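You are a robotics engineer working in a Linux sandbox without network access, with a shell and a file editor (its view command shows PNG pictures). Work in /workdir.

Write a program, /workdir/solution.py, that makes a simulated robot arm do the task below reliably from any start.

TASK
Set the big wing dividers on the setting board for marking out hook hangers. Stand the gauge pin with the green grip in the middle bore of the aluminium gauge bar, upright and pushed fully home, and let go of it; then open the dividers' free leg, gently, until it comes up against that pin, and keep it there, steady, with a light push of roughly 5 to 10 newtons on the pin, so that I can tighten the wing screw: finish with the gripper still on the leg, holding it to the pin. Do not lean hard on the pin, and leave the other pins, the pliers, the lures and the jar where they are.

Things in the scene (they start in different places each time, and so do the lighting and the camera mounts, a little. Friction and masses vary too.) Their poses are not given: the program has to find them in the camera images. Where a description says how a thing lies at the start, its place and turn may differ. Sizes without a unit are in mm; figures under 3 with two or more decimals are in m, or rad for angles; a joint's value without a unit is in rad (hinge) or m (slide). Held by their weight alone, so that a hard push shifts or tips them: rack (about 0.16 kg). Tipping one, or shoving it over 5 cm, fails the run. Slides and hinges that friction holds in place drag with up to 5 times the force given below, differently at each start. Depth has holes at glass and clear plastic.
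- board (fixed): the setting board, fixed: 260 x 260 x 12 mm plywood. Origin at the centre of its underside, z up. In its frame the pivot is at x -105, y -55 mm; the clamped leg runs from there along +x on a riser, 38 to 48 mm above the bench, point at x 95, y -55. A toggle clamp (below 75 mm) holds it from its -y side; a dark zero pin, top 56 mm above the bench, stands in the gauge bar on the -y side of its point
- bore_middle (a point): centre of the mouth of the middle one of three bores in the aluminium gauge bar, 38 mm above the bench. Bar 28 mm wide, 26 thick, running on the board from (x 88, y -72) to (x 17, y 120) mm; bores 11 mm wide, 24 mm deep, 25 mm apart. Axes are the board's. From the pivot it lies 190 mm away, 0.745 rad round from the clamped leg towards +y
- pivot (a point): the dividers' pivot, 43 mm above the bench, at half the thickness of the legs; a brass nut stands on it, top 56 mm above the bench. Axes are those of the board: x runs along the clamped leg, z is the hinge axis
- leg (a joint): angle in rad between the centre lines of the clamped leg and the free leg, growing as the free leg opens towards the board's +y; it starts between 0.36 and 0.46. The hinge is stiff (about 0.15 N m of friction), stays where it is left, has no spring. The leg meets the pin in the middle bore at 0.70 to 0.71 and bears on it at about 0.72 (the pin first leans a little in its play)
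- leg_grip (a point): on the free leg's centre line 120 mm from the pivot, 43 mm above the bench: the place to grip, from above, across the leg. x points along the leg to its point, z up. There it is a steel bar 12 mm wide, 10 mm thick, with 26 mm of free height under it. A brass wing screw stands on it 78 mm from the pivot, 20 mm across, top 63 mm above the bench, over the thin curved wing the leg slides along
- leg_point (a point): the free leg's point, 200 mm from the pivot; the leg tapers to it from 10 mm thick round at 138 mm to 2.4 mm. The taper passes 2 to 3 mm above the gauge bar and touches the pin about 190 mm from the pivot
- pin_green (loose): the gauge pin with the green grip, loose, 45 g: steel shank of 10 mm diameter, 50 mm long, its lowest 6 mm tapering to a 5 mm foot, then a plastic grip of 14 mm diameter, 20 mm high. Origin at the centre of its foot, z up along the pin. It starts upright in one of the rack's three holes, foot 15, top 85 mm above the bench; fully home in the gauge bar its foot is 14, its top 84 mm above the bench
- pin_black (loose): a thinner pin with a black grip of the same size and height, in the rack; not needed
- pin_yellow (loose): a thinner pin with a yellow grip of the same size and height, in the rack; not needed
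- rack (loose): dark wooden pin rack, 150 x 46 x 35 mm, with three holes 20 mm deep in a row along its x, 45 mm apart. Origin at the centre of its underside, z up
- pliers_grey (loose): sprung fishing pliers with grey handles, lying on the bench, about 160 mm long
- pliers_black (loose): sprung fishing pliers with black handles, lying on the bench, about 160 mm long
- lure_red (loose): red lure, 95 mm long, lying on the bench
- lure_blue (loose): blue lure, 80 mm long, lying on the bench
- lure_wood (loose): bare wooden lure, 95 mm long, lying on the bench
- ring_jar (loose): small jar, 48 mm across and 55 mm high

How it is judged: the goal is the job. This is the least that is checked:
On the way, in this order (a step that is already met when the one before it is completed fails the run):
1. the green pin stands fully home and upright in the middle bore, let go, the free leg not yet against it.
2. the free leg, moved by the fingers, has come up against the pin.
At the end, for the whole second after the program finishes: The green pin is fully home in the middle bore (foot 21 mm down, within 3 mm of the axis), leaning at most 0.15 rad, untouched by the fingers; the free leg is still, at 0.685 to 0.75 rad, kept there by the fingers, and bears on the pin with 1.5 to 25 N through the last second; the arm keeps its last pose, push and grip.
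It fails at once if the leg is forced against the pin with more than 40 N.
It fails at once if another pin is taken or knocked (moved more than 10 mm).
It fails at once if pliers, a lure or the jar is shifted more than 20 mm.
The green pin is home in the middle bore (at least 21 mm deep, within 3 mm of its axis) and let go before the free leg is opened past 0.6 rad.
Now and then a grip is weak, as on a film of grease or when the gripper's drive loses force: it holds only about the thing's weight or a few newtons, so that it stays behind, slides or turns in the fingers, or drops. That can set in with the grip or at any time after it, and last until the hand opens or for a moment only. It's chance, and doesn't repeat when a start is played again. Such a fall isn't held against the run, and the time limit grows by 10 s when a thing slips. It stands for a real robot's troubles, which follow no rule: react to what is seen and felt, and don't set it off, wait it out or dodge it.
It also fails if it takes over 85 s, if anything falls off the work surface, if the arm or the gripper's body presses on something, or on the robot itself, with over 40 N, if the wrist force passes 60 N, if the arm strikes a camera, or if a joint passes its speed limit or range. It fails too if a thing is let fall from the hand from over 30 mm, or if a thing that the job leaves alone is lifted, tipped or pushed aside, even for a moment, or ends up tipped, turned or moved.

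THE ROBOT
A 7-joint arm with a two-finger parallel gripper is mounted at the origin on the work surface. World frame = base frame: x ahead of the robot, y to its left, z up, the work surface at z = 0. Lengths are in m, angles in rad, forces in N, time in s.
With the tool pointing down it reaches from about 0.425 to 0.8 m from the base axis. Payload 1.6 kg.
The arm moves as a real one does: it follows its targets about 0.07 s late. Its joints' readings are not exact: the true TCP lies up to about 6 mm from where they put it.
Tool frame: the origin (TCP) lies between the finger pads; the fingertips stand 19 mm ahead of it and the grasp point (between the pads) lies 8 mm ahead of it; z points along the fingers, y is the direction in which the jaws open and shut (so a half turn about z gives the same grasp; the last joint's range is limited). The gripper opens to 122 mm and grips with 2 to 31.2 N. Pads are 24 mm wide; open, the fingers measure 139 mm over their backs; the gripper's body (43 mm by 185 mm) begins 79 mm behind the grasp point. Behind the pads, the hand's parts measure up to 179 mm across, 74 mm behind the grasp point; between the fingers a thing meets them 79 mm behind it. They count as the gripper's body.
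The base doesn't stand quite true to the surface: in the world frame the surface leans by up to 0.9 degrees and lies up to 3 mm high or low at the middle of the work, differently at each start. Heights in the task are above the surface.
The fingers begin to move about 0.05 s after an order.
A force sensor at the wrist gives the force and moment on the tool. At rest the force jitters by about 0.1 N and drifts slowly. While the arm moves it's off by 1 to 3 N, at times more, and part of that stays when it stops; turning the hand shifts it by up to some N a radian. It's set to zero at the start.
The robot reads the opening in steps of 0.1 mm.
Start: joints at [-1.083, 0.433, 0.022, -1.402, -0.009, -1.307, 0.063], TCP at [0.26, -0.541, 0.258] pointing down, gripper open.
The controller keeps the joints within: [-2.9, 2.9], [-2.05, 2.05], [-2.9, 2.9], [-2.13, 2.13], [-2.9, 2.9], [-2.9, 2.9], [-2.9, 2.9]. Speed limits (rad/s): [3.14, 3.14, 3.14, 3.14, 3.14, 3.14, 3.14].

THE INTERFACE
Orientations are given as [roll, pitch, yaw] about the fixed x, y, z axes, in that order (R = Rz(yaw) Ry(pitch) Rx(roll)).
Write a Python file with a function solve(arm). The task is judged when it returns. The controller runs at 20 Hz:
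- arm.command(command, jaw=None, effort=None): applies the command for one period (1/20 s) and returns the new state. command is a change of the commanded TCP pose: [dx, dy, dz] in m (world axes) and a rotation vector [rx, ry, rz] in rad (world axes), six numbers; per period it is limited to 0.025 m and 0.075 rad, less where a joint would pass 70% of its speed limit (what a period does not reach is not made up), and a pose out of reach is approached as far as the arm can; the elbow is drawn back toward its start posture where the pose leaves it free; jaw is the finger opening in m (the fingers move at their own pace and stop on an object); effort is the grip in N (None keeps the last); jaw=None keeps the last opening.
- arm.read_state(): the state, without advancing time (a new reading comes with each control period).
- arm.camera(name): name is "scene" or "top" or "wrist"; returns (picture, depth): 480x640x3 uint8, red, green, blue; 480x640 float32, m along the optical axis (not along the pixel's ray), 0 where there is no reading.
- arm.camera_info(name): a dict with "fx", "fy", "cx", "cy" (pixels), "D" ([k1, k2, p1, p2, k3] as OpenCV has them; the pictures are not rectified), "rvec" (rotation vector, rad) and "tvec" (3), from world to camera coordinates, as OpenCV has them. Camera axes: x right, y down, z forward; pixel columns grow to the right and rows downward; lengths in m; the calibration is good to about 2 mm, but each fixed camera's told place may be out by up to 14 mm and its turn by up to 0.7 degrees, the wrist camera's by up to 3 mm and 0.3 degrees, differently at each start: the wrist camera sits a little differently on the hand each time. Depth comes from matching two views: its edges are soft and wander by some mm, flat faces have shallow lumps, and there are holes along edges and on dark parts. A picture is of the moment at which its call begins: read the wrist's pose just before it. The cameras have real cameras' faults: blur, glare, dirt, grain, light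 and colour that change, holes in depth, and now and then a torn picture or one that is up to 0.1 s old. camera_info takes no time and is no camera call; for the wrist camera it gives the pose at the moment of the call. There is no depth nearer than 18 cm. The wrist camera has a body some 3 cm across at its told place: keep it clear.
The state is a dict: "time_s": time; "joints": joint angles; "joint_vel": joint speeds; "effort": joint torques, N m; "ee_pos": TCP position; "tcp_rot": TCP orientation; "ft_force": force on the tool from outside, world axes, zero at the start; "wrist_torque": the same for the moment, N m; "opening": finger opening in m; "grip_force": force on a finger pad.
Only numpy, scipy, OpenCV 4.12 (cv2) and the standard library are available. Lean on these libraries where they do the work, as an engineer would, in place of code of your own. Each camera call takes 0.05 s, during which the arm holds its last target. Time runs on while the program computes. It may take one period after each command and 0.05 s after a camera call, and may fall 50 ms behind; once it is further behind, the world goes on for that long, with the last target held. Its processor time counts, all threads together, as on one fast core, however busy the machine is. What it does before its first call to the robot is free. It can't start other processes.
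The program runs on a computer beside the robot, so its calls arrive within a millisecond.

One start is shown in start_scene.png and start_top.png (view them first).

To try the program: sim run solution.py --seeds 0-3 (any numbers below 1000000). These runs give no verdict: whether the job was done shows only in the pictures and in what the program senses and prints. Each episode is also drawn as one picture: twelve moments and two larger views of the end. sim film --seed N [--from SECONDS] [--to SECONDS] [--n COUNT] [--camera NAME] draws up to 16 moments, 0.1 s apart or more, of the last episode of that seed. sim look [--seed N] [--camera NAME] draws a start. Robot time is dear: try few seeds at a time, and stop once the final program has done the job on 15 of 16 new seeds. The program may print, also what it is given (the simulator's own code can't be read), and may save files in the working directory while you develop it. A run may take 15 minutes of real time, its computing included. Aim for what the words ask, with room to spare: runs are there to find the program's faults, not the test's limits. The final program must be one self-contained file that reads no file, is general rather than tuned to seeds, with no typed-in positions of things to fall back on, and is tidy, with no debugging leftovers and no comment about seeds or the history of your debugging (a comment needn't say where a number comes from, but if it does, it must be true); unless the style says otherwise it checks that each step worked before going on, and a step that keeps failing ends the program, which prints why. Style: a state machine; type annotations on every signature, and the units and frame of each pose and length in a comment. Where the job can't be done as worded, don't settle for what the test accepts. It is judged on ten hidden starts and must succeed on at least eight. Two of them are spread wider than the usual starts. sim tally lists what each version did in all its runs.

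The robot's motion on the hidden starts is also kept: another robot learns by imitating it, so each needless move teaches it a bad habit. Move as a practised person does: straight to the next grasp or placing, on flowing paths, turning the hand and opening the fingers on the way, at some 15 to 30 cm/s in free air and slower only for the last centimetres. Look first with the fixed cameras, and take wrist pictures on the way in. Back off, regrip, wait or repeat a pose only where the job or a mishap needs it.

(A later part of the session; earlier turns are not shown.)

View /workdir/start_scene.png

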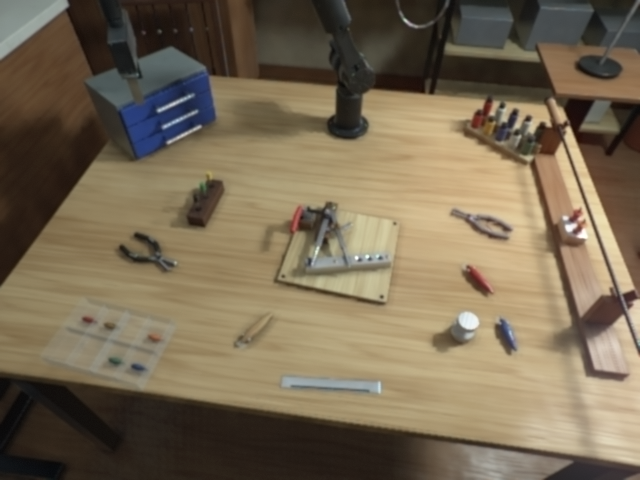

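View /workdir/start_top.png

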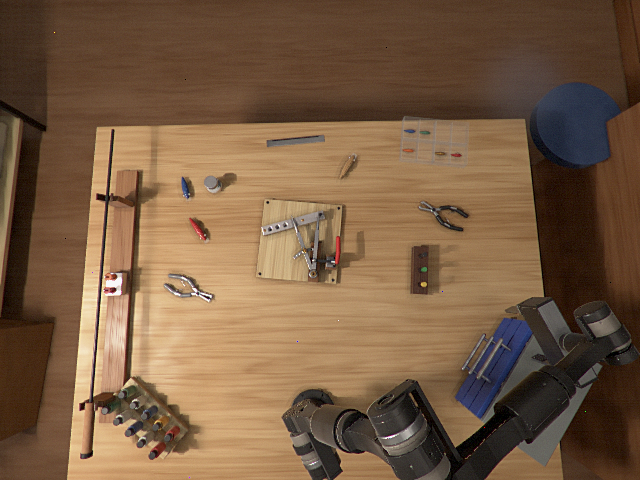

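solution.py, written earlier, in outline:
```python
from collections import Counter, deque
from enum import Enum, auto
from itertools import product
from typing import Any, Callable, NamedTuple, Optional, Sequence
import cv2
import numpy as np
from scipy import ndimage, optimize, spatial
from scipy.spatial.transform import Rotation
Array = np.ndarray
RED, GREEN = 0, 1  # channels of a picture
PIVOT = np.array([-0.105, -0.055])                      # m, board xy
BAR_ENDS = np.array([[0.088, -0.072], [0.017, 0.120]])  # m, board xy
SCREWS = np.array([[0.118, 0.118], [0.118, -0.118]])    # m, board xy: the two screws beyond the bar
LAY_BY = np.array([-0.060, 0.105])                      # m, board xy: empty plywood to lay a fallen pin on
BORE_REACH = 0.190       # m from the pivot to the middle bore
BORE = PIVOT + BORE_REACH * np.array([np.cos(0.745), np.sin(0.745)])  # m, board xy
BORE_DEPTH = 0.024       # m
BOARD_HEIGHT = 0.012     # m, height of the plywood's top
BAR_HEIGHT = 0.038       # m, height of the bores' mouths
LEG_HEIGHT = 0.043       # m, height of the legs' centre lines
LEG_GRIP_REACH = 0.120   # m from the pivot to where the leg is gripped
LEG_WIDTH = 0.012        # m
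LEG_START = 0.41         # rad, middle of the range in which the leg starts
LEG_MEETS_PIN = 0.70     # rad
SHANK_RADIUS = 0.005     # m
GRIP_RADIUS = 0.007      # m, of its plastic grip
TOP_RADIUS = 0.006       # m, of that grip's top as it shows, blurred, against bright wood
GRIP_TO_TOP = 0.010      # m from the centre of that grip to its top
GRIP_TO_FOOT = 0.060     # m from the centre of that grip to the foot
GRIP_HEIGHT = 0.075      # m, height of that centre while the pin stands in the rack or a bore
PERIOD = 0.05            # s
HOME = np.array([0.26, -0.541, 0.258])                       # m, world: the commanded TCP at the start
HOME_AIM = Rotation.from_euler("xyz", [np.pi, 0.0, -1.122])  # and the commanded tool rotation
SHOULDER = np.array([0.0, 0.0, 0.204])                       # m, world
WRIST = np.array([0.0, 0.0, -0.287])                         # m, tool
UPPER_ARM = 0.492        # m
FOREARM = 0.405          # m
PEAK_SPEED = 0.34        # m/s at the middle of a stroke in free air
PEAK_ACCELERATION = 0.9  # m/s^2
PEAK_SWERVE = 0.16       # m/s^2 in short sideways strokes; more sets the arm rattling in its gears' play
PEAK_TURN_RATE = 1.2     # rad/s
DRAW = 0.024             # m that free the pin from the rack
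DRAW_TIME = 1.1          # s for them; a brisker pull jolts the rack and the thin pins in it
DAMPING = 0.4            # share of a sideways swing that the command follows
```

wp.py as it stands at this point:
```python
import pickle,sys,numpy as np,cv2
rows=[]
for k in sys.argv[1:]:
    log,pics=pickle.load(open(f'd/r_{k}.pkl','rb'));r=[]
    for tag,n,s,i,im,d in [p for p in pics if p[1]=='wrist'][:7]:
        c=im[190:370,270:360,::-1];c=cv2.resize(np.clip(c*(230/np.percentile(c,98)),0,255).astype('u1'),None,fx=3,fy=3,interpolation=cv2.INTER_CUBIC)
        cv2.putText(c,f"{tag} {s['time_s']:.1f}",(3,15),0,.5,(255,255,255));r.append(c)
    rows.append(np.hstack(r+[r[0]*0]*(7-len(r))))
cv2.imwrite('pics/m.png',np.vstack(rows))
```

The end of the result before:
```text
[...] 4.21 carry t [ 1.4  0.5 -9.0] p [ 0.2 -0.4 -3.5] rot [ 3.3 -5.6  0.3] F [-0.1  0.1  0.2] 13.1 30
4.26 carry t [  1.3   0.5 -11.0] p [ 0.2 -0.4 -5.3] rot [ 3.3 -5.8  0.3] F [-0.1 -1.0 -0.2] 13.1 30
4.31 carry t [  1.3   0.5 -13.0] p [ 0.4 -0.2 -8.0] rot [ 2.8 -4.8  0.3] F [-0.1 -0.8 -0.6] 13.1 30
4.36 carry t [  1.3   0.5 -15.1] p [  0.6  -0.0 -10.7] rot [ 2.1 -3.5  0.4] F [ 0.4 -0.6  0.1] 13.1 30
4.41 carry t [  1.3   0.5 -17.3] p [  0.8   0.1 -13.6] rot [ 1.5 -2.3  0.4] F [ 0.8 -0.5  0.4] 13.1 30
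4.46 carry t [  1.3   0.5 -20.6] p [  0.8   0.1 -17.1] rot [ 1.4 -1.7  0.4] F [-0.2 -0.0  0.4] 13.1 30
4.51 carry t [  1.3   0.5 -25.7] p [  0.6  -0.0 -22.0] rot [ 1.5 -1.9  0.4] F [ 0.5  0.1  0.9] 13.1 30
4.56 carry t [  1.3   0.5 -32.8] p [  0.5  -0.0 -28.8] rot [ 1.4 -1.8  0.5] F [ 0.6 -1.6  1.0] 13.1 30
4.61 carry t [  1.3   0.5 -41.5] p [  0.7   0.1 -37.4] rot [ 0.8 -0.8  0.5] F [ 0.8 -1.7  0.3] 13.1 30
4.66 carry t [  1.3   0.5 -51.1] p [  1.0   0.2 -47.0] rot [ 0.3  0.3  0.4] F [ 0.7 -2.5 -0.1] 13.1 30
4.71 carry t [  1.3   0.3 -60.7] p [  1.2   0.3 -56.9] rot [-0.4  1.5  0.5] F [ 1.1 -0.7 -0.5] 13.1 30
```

```bash
cd /workdir && sim tally | tail -3
```

```text
version 24, solution.py: 8 runs, on seeds 100-107; peak wrist force 14 N, highest fall 0 mm, largest shift of a thing to be left alone 12 mm
version 25, dev3.py: 3 runs, on seeds 23,104-105; peak wrist force 4 N, highest fall 0 mm, largest shift of a thing to be left alone 1 mm
The program as it stands hasn't run.
```

```bash
cd /workdir && awk 'length>120' solution.py; sim run solution.py --seeds 108-115 | grep -v drawn; sim tally | tail -1
```

```text
seed 108: ran (16.01 s, 0.06 s of it while the program computed)
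  peaks (forces smoothed over 0.04 s; joint_speed as a share of its limit): {'wrist_N': 12.32, 'joint_speed': 0.21}
  printed:
    the leg is held against the pin with about 7.3 N
seed 109: ran (16.31 s, 0.06 s of it while the program computed)
  peaks (forces smoothed over 0.04 s; joint_speed as a share of its limit): {'wrist_N': 13.07, 'joint_speed': 0.38}
  printed:
    the leg is held against the pin with about 7.6 N
seed 110: ran (16.92 s, 0.07 s of it while the program computed)
  peaks (forces smoothed over 0.04 s; joint_speed as a share of its limit): {'wrist_N': 12.71, 'joint_speed': 0.17}
  printed:
    the leg is held against the pin with about 7.2 N
seed 111: ran (19.14 s, 0.09 s of it while the program computed)
  peaks (forces smoothed over 0.04 s; joint_speed as a share of its limit): {'wrist_N': 11.11, 'joint_speed': 0.15}
  printed:
    the leg is held against the pin with about 7.4 N
seed 112: ran (16.45 s)
  peaks (forces smoothed over 0.04 s; joint_speed as a share of its limit): {'wrist_N': 12.01, 'joint_speed': 0.19}
  printed:
    the leg is held against the pin with about 7.1 N
seed 113: ran (15.5 s)
  peaks (forces smoothed over 0.04 s; joint_speed as a share of its limit): {'wrist_N': 11.48, 'joint_speed': 0.19}
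  printed:
    the leg is held against the pin with about 7.7 N
seed 114: ran (16.65 s)
  peaks (forces smoothed over 0.04 s; joint_speed as a share of its limit): {'wrist_N': 13.55, 'joint_speed': 0.19}
  printed:
    the leg is held against the pin with about 7.6 N
seed 115: ran (16.55 s)
  peaks (forces smoothed over 0.04 s; joint_speed as a share of its limit): {'wrist_N': 9.94, 'joint_speed': 0.17}
  printed:
    the leg is held against the pin with about 7.8 N
8 run
version 26, solution.py as it stands: 8 runs, on seeds 108-115; peak wrist force 14 N, highest fall 0 mm, largest shift of a thing to be left alone 2 mm
```

```bash
cd /workdir && sim run solution.py --seeds 116-123 | grep -v drawn; sim tally | tail -1; python - <<'E'
import cv2,glob,numpy as np
T=[]
for s in range(108,124):
    im=cv2.imread(glob.glob(f'pics/film_*_{s}.png')[0])[690:1030,90:530].copy()
    cv2.putText(im,str(s),(5,25),0,.8,(0,255,255),2);T.append(im)
cv2.imwrite('pics/m.png',np.vstack([np.hstack(T[i:i+4]) for i in range(0,16,4)]))
E
```

View /workdir/pics/m.png

```text
seed 116: ran (1.97 s, 0.07 s of it while the program computed)
  peaks (forces smoothed over 0.04 s; joint_speed as a share of its limit): {'wrist_N': 0.12, 'joint_speed': 0.0}
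  printed:
    the green pin is not to be seen; going to SURVEY
    the green pin is not to be seen; going to SURVEY
    the green pin is not to be seen; going to SURVEY
    the green pin is not to be seen; going to SURVEY
    the green pin is not to be seen; going to SURVEY
    the green pin is not to be seen; going to SURVEY
    stopped: SURVEY was tried 6 times; last trouble: the green pin is not to be seen
seed 117: ran (18.56 s, 0.06 s of it while the program computed)
  peaks (forces smoothed over 0.04 s; joint_speed as a share of its limit): {'wrist_N': 10.64, 'joint_speed': 0.16}
  printed:
    the pin slipped out of the fingers; going to FIND_LOST_PIN
    the leg is held against the pin with about 7.9 N
seed 118: ran (15.86 s, 0.06 s of it while the program computed)
  peaks (forces smoothed over 0.04 s; joint_speed as a share of its limit): {'wrist_N': 11.23, 'joint_speed': 0.26}
  printed:
    the leg is held against the pin with about 7.0 N
seed 119: ran (16.32 s, 0.07 s of it while the program computed)
  peaks (forces smoothed over 0.04 s; joint_speed as a share of its limit): {'wrist_N': 13.43, 'joint_speed': 0.2}
  printed:
    the leg is held against the pin with about 7.1 N
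seed 120: ran (16.8 s)
  peaks (forces smoothed over 0.04 s; joint_speed as a share of its limit): {'wrist_N': 11.49, 'joint_speed': 0.22}
  printed:
    the leg is held against the pin with about 7.4 N
seed 121: ran (15.55 s)
  peaks (forces smoothed over 0.04 s; joint_speed as a share of its limit): {'wrist_N': 11.43, 'joint_speed': 0.17}
  printed:
    the leg is held against the pin with about 7.6 N
seed 122: ran (15.8 s)
  peaks (forces smoothed over 0.04 s; joint_speed as a share of its limit): {'wrist_N': 12.81, 'joint_speed': 0.21}
  printed:
    the leg is held against the pin with about 7.4 N
seed 123: ran (16.15 s)
  peaks (forces smoothed over 0.04 s; joint_speed as a share of its limit): {'wrist_N': 11.17, 'joint_speed': 0.16}
  printed:
    the leg is held against the pin with about 7.4 N
8 run
version 26, solution.py as it stands: 16 runs, on seeds 108-123; peak wrist force 14 N, highest fall 0 mm, largest shift of a thing to be left alone 2 mm
Traceback (most recent call last):
  File "<stdin>", line 4, in <module>
IndexError: list index out of range
```

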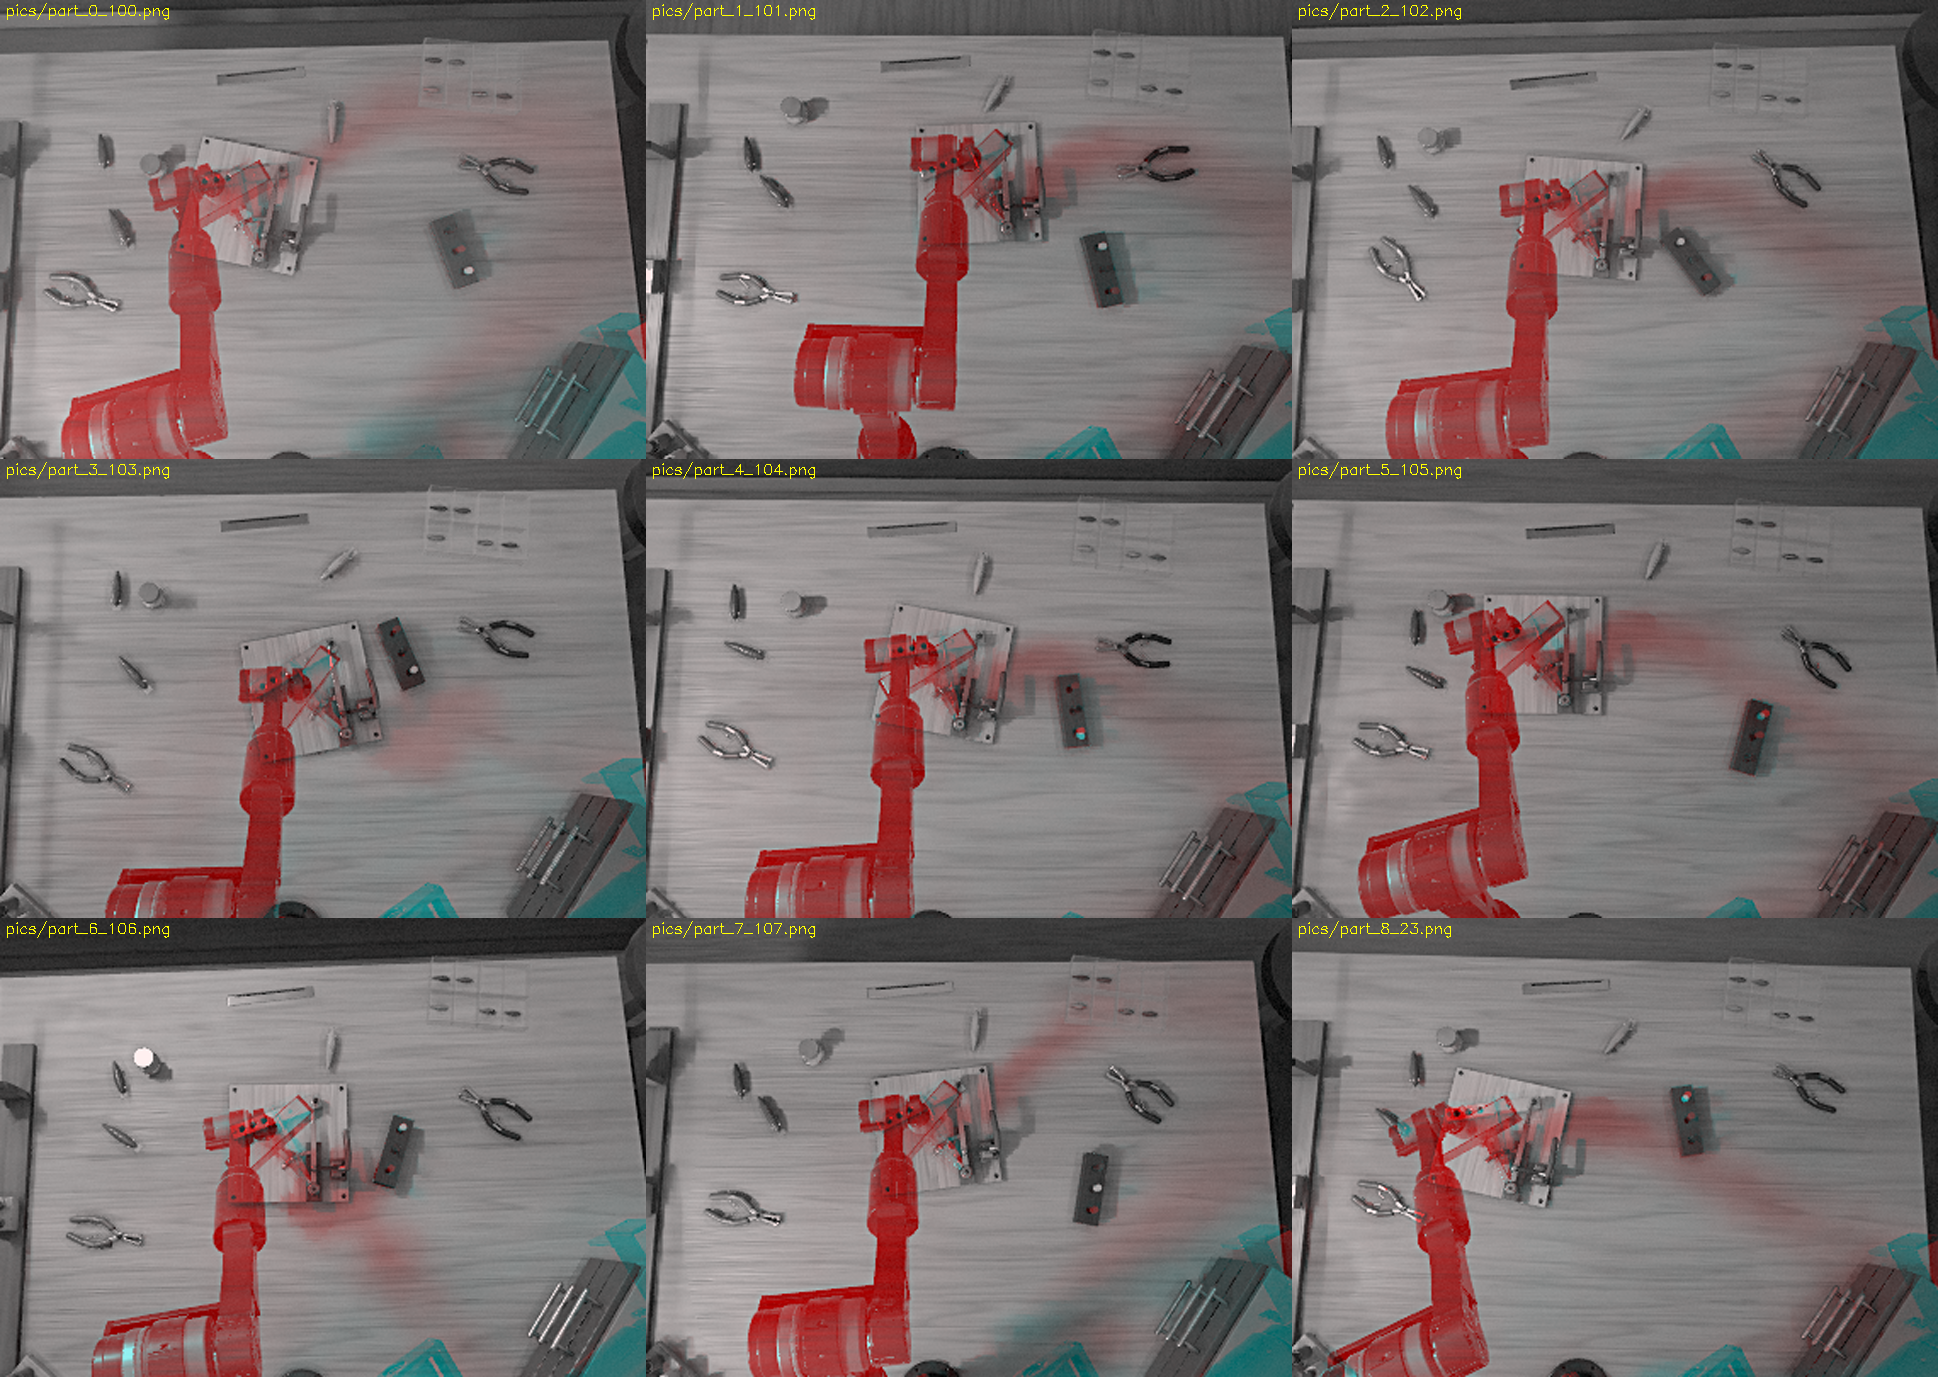

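```bash
cd /workdir && ls pics | grep -E '_1[0-2][0-9]\.png' | tr '\n' ' '; sim look --seed 116 --camera top; sim look --seed 116 --camera scene; sim film --seed 108 --from 15.9 --n 1 --camera wrist
```

```text
film_64_100.png film_64_101.png film_64_102.png film_64_103.png film_64_104.png film_64_105.png film_64_106.png film_64_107.png film_67_104.png film_67_105.png film_75_108.png film_75_109.png film_75_110.png film_75_111.png film_75_112.png film_75_113.png film_75_114.png film_75_115.png film_83_117.png film_83_118.png film_83_119.png film_83_120.png film_83_121.png film_83_122.png film_83_123.png part_0_100.png part_10_105.png part_12_105.png part_1_101.png part_2_102.png part_3_103.png part_4_104.png part_5_105.png part_6_106.png part_7_107.png part_9_104.png picture: /workdir/pics/look_9.png
picture: /workdir/pics/look_10.png
picture: /workdir/pics/part_14_108.png
```

```bash
cd /workdir && cat > ends.py <<'E'
import cv2,glob,sys,os,numpy as np
T=[]
for s in range(int(sys.argv[1]),int(sys.argv[1])+16):
    f=sorted(glob.glob(f'pics/film_*_{s}.png'),key=os.path.getmtime)
    im=cv2.imread(f[-1])[690:1030,90:530].copy() if f else np.zeros((340,440,3),np.uint8)
    cv2.putText(im,str(s),(5,25),0,.8,(0,255,255),2);T.append(im)
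cv2.imwrite('pics/m.png',np.vstack([np.hstack(T[i:i+4]) for i in range(0,16,4)]))
E
python ends.py 108; sim run dev.py --seeds 116 | head -5
```

View /workdir/pics/m.png

View /workdir/pics/look_9.png

View /workdir/pics/look_10.png

```text
seed 116: ran (2.02 s, 0.07 s of it while the program computed)
  peaks (forces smoothed over 0.04 s; joint_speed as a share of its limit): {'wrist_N': 0.12, 'joint_speed': 0.0}
  printed:
    key 7609
    the green pin is not to be seen; going to SURVEY
```

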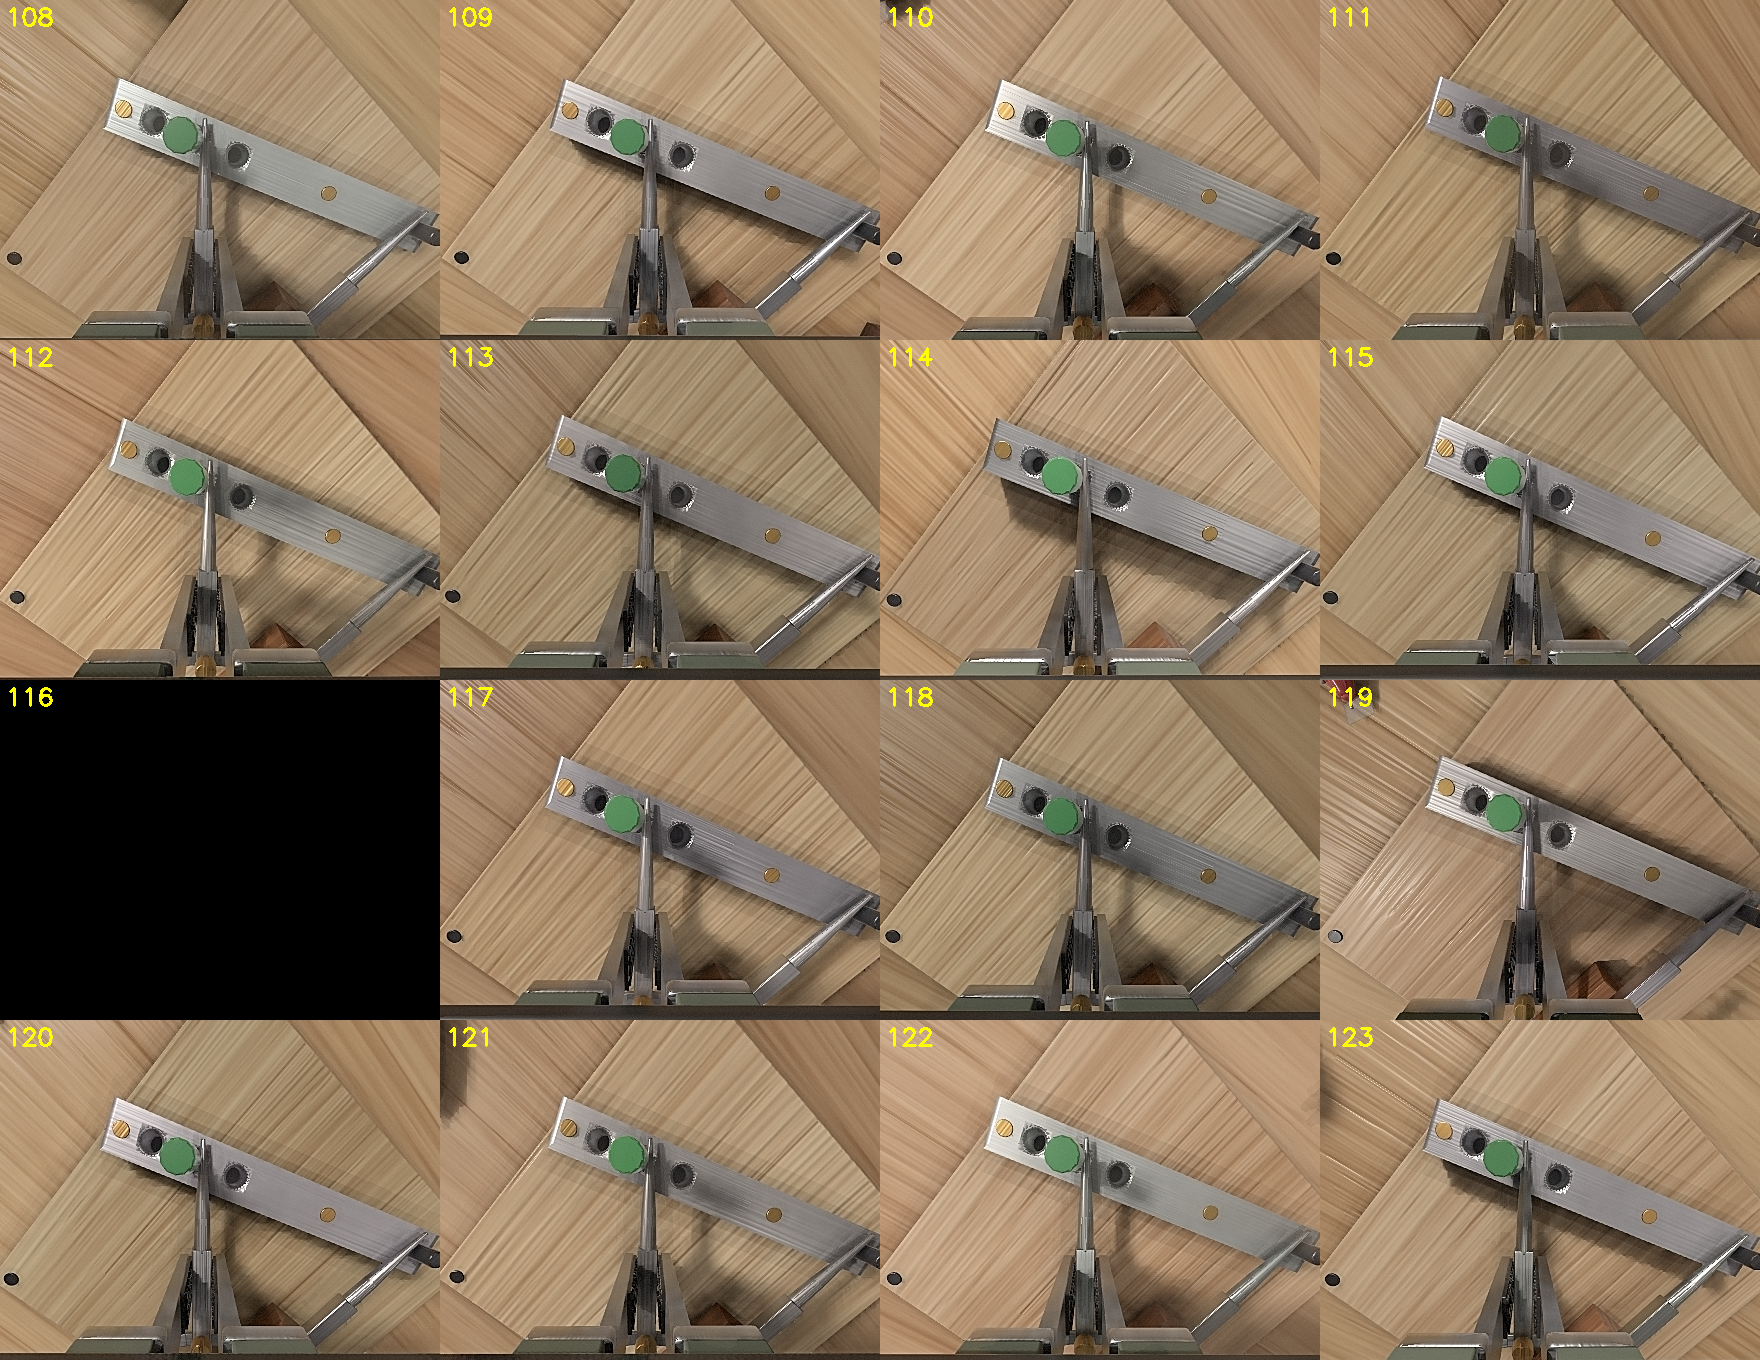

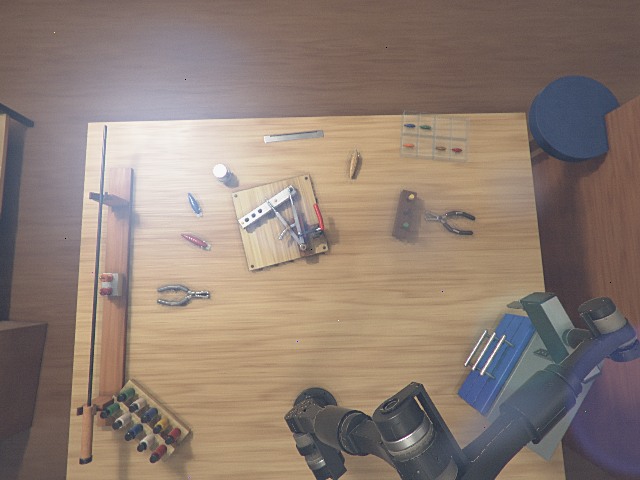

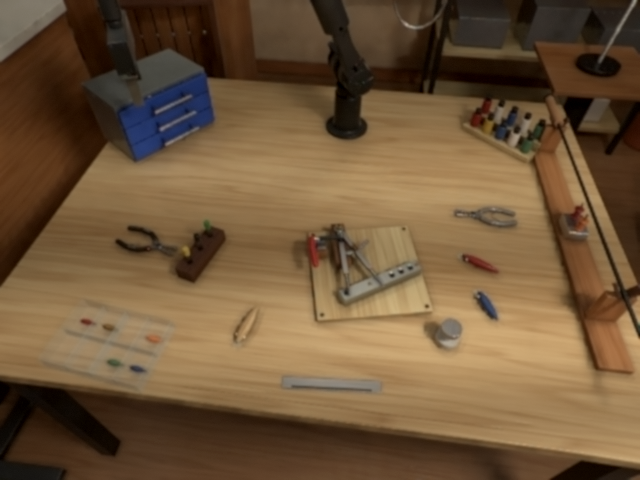

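```bash
cd /workdir && cat > g.py <<'E'
import pickle,glob
from solution import *
def gmap(view):
    smooth = cv2.GaussianBlur(view.rgb, (3, 3), 0)
    red, green, blue = cv2.split(np.log(smooth.astype(np.float32) + 6.0))
    warmth = np.clip(np.median((red - green)[:340:4, ::4]) - 0.22, 0.0, 0.3)
    return np.minimum(green - red + warmth, green - blue + 0.05)
out=[]
for f in glob.glob('d/r_*.pkl'):
    try: log,pics=pickle.load(open(f,'rb'))
    except Exception: continue
    if '7609' in f:
        for p in pics[:4]:
            v=View(*p[3:]);c,r=(406,226) if p[1]=='top' else (207,226)
            print(p[1],np.sort(gmap(v)[r-8:r+8,c-8:c+8].ravel())[[-1,-6]])
        continue
    v=View(*pics[0][3:]);cl=v.cloud(2);r=find_racked_pin(v,cl,fit_bench(cl))
    if r is None: out.append(0);continue
    c,r=v.pixels(r[0]).astype(int);out.append(np.sort(gmap(v)[r-10:r+10,c-10:c+10].ravel())[-6])
print(np.sort(out).round(2))
E
python g.py; sim tally | tail -3
```

```text
top [0.21126823 0.17419033]
scene [0.12528303 0.10236433]
top [0.21003656 0.1677227 ]
scene [0.13700846 0.10428455]
[0.39 0.39 0.4  0.44 0.45 0.46 0.48 0.49 0.49 0.5  0.5  0.5  0.51 0.51
 0.51 0.51 0.51 0.53 0.55 0.55 0.57 0.57 0.57 0.57 0.58 0.58 0.58 0.59
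 0.59 0.59 0.59 0.6 ]
version 25, dev3.py: 3 runs, on seeds 23,104-105; peak wrist force 4 N, highest fall 0 mm, largest shift of a thing to be left alone 1 mm
version 26, solution.py as it stands: 16 runs, on seeds 108-123; peak wrist force 14 N, highest fall 0 mm, largest shift of a thing to be left alone 2 mm
version 27, dev.py: 1 runs, on seeds 116; peak wrist force 0 N, highest fall 0 mm, largest shift of a thing to be left alone 0 mm
```

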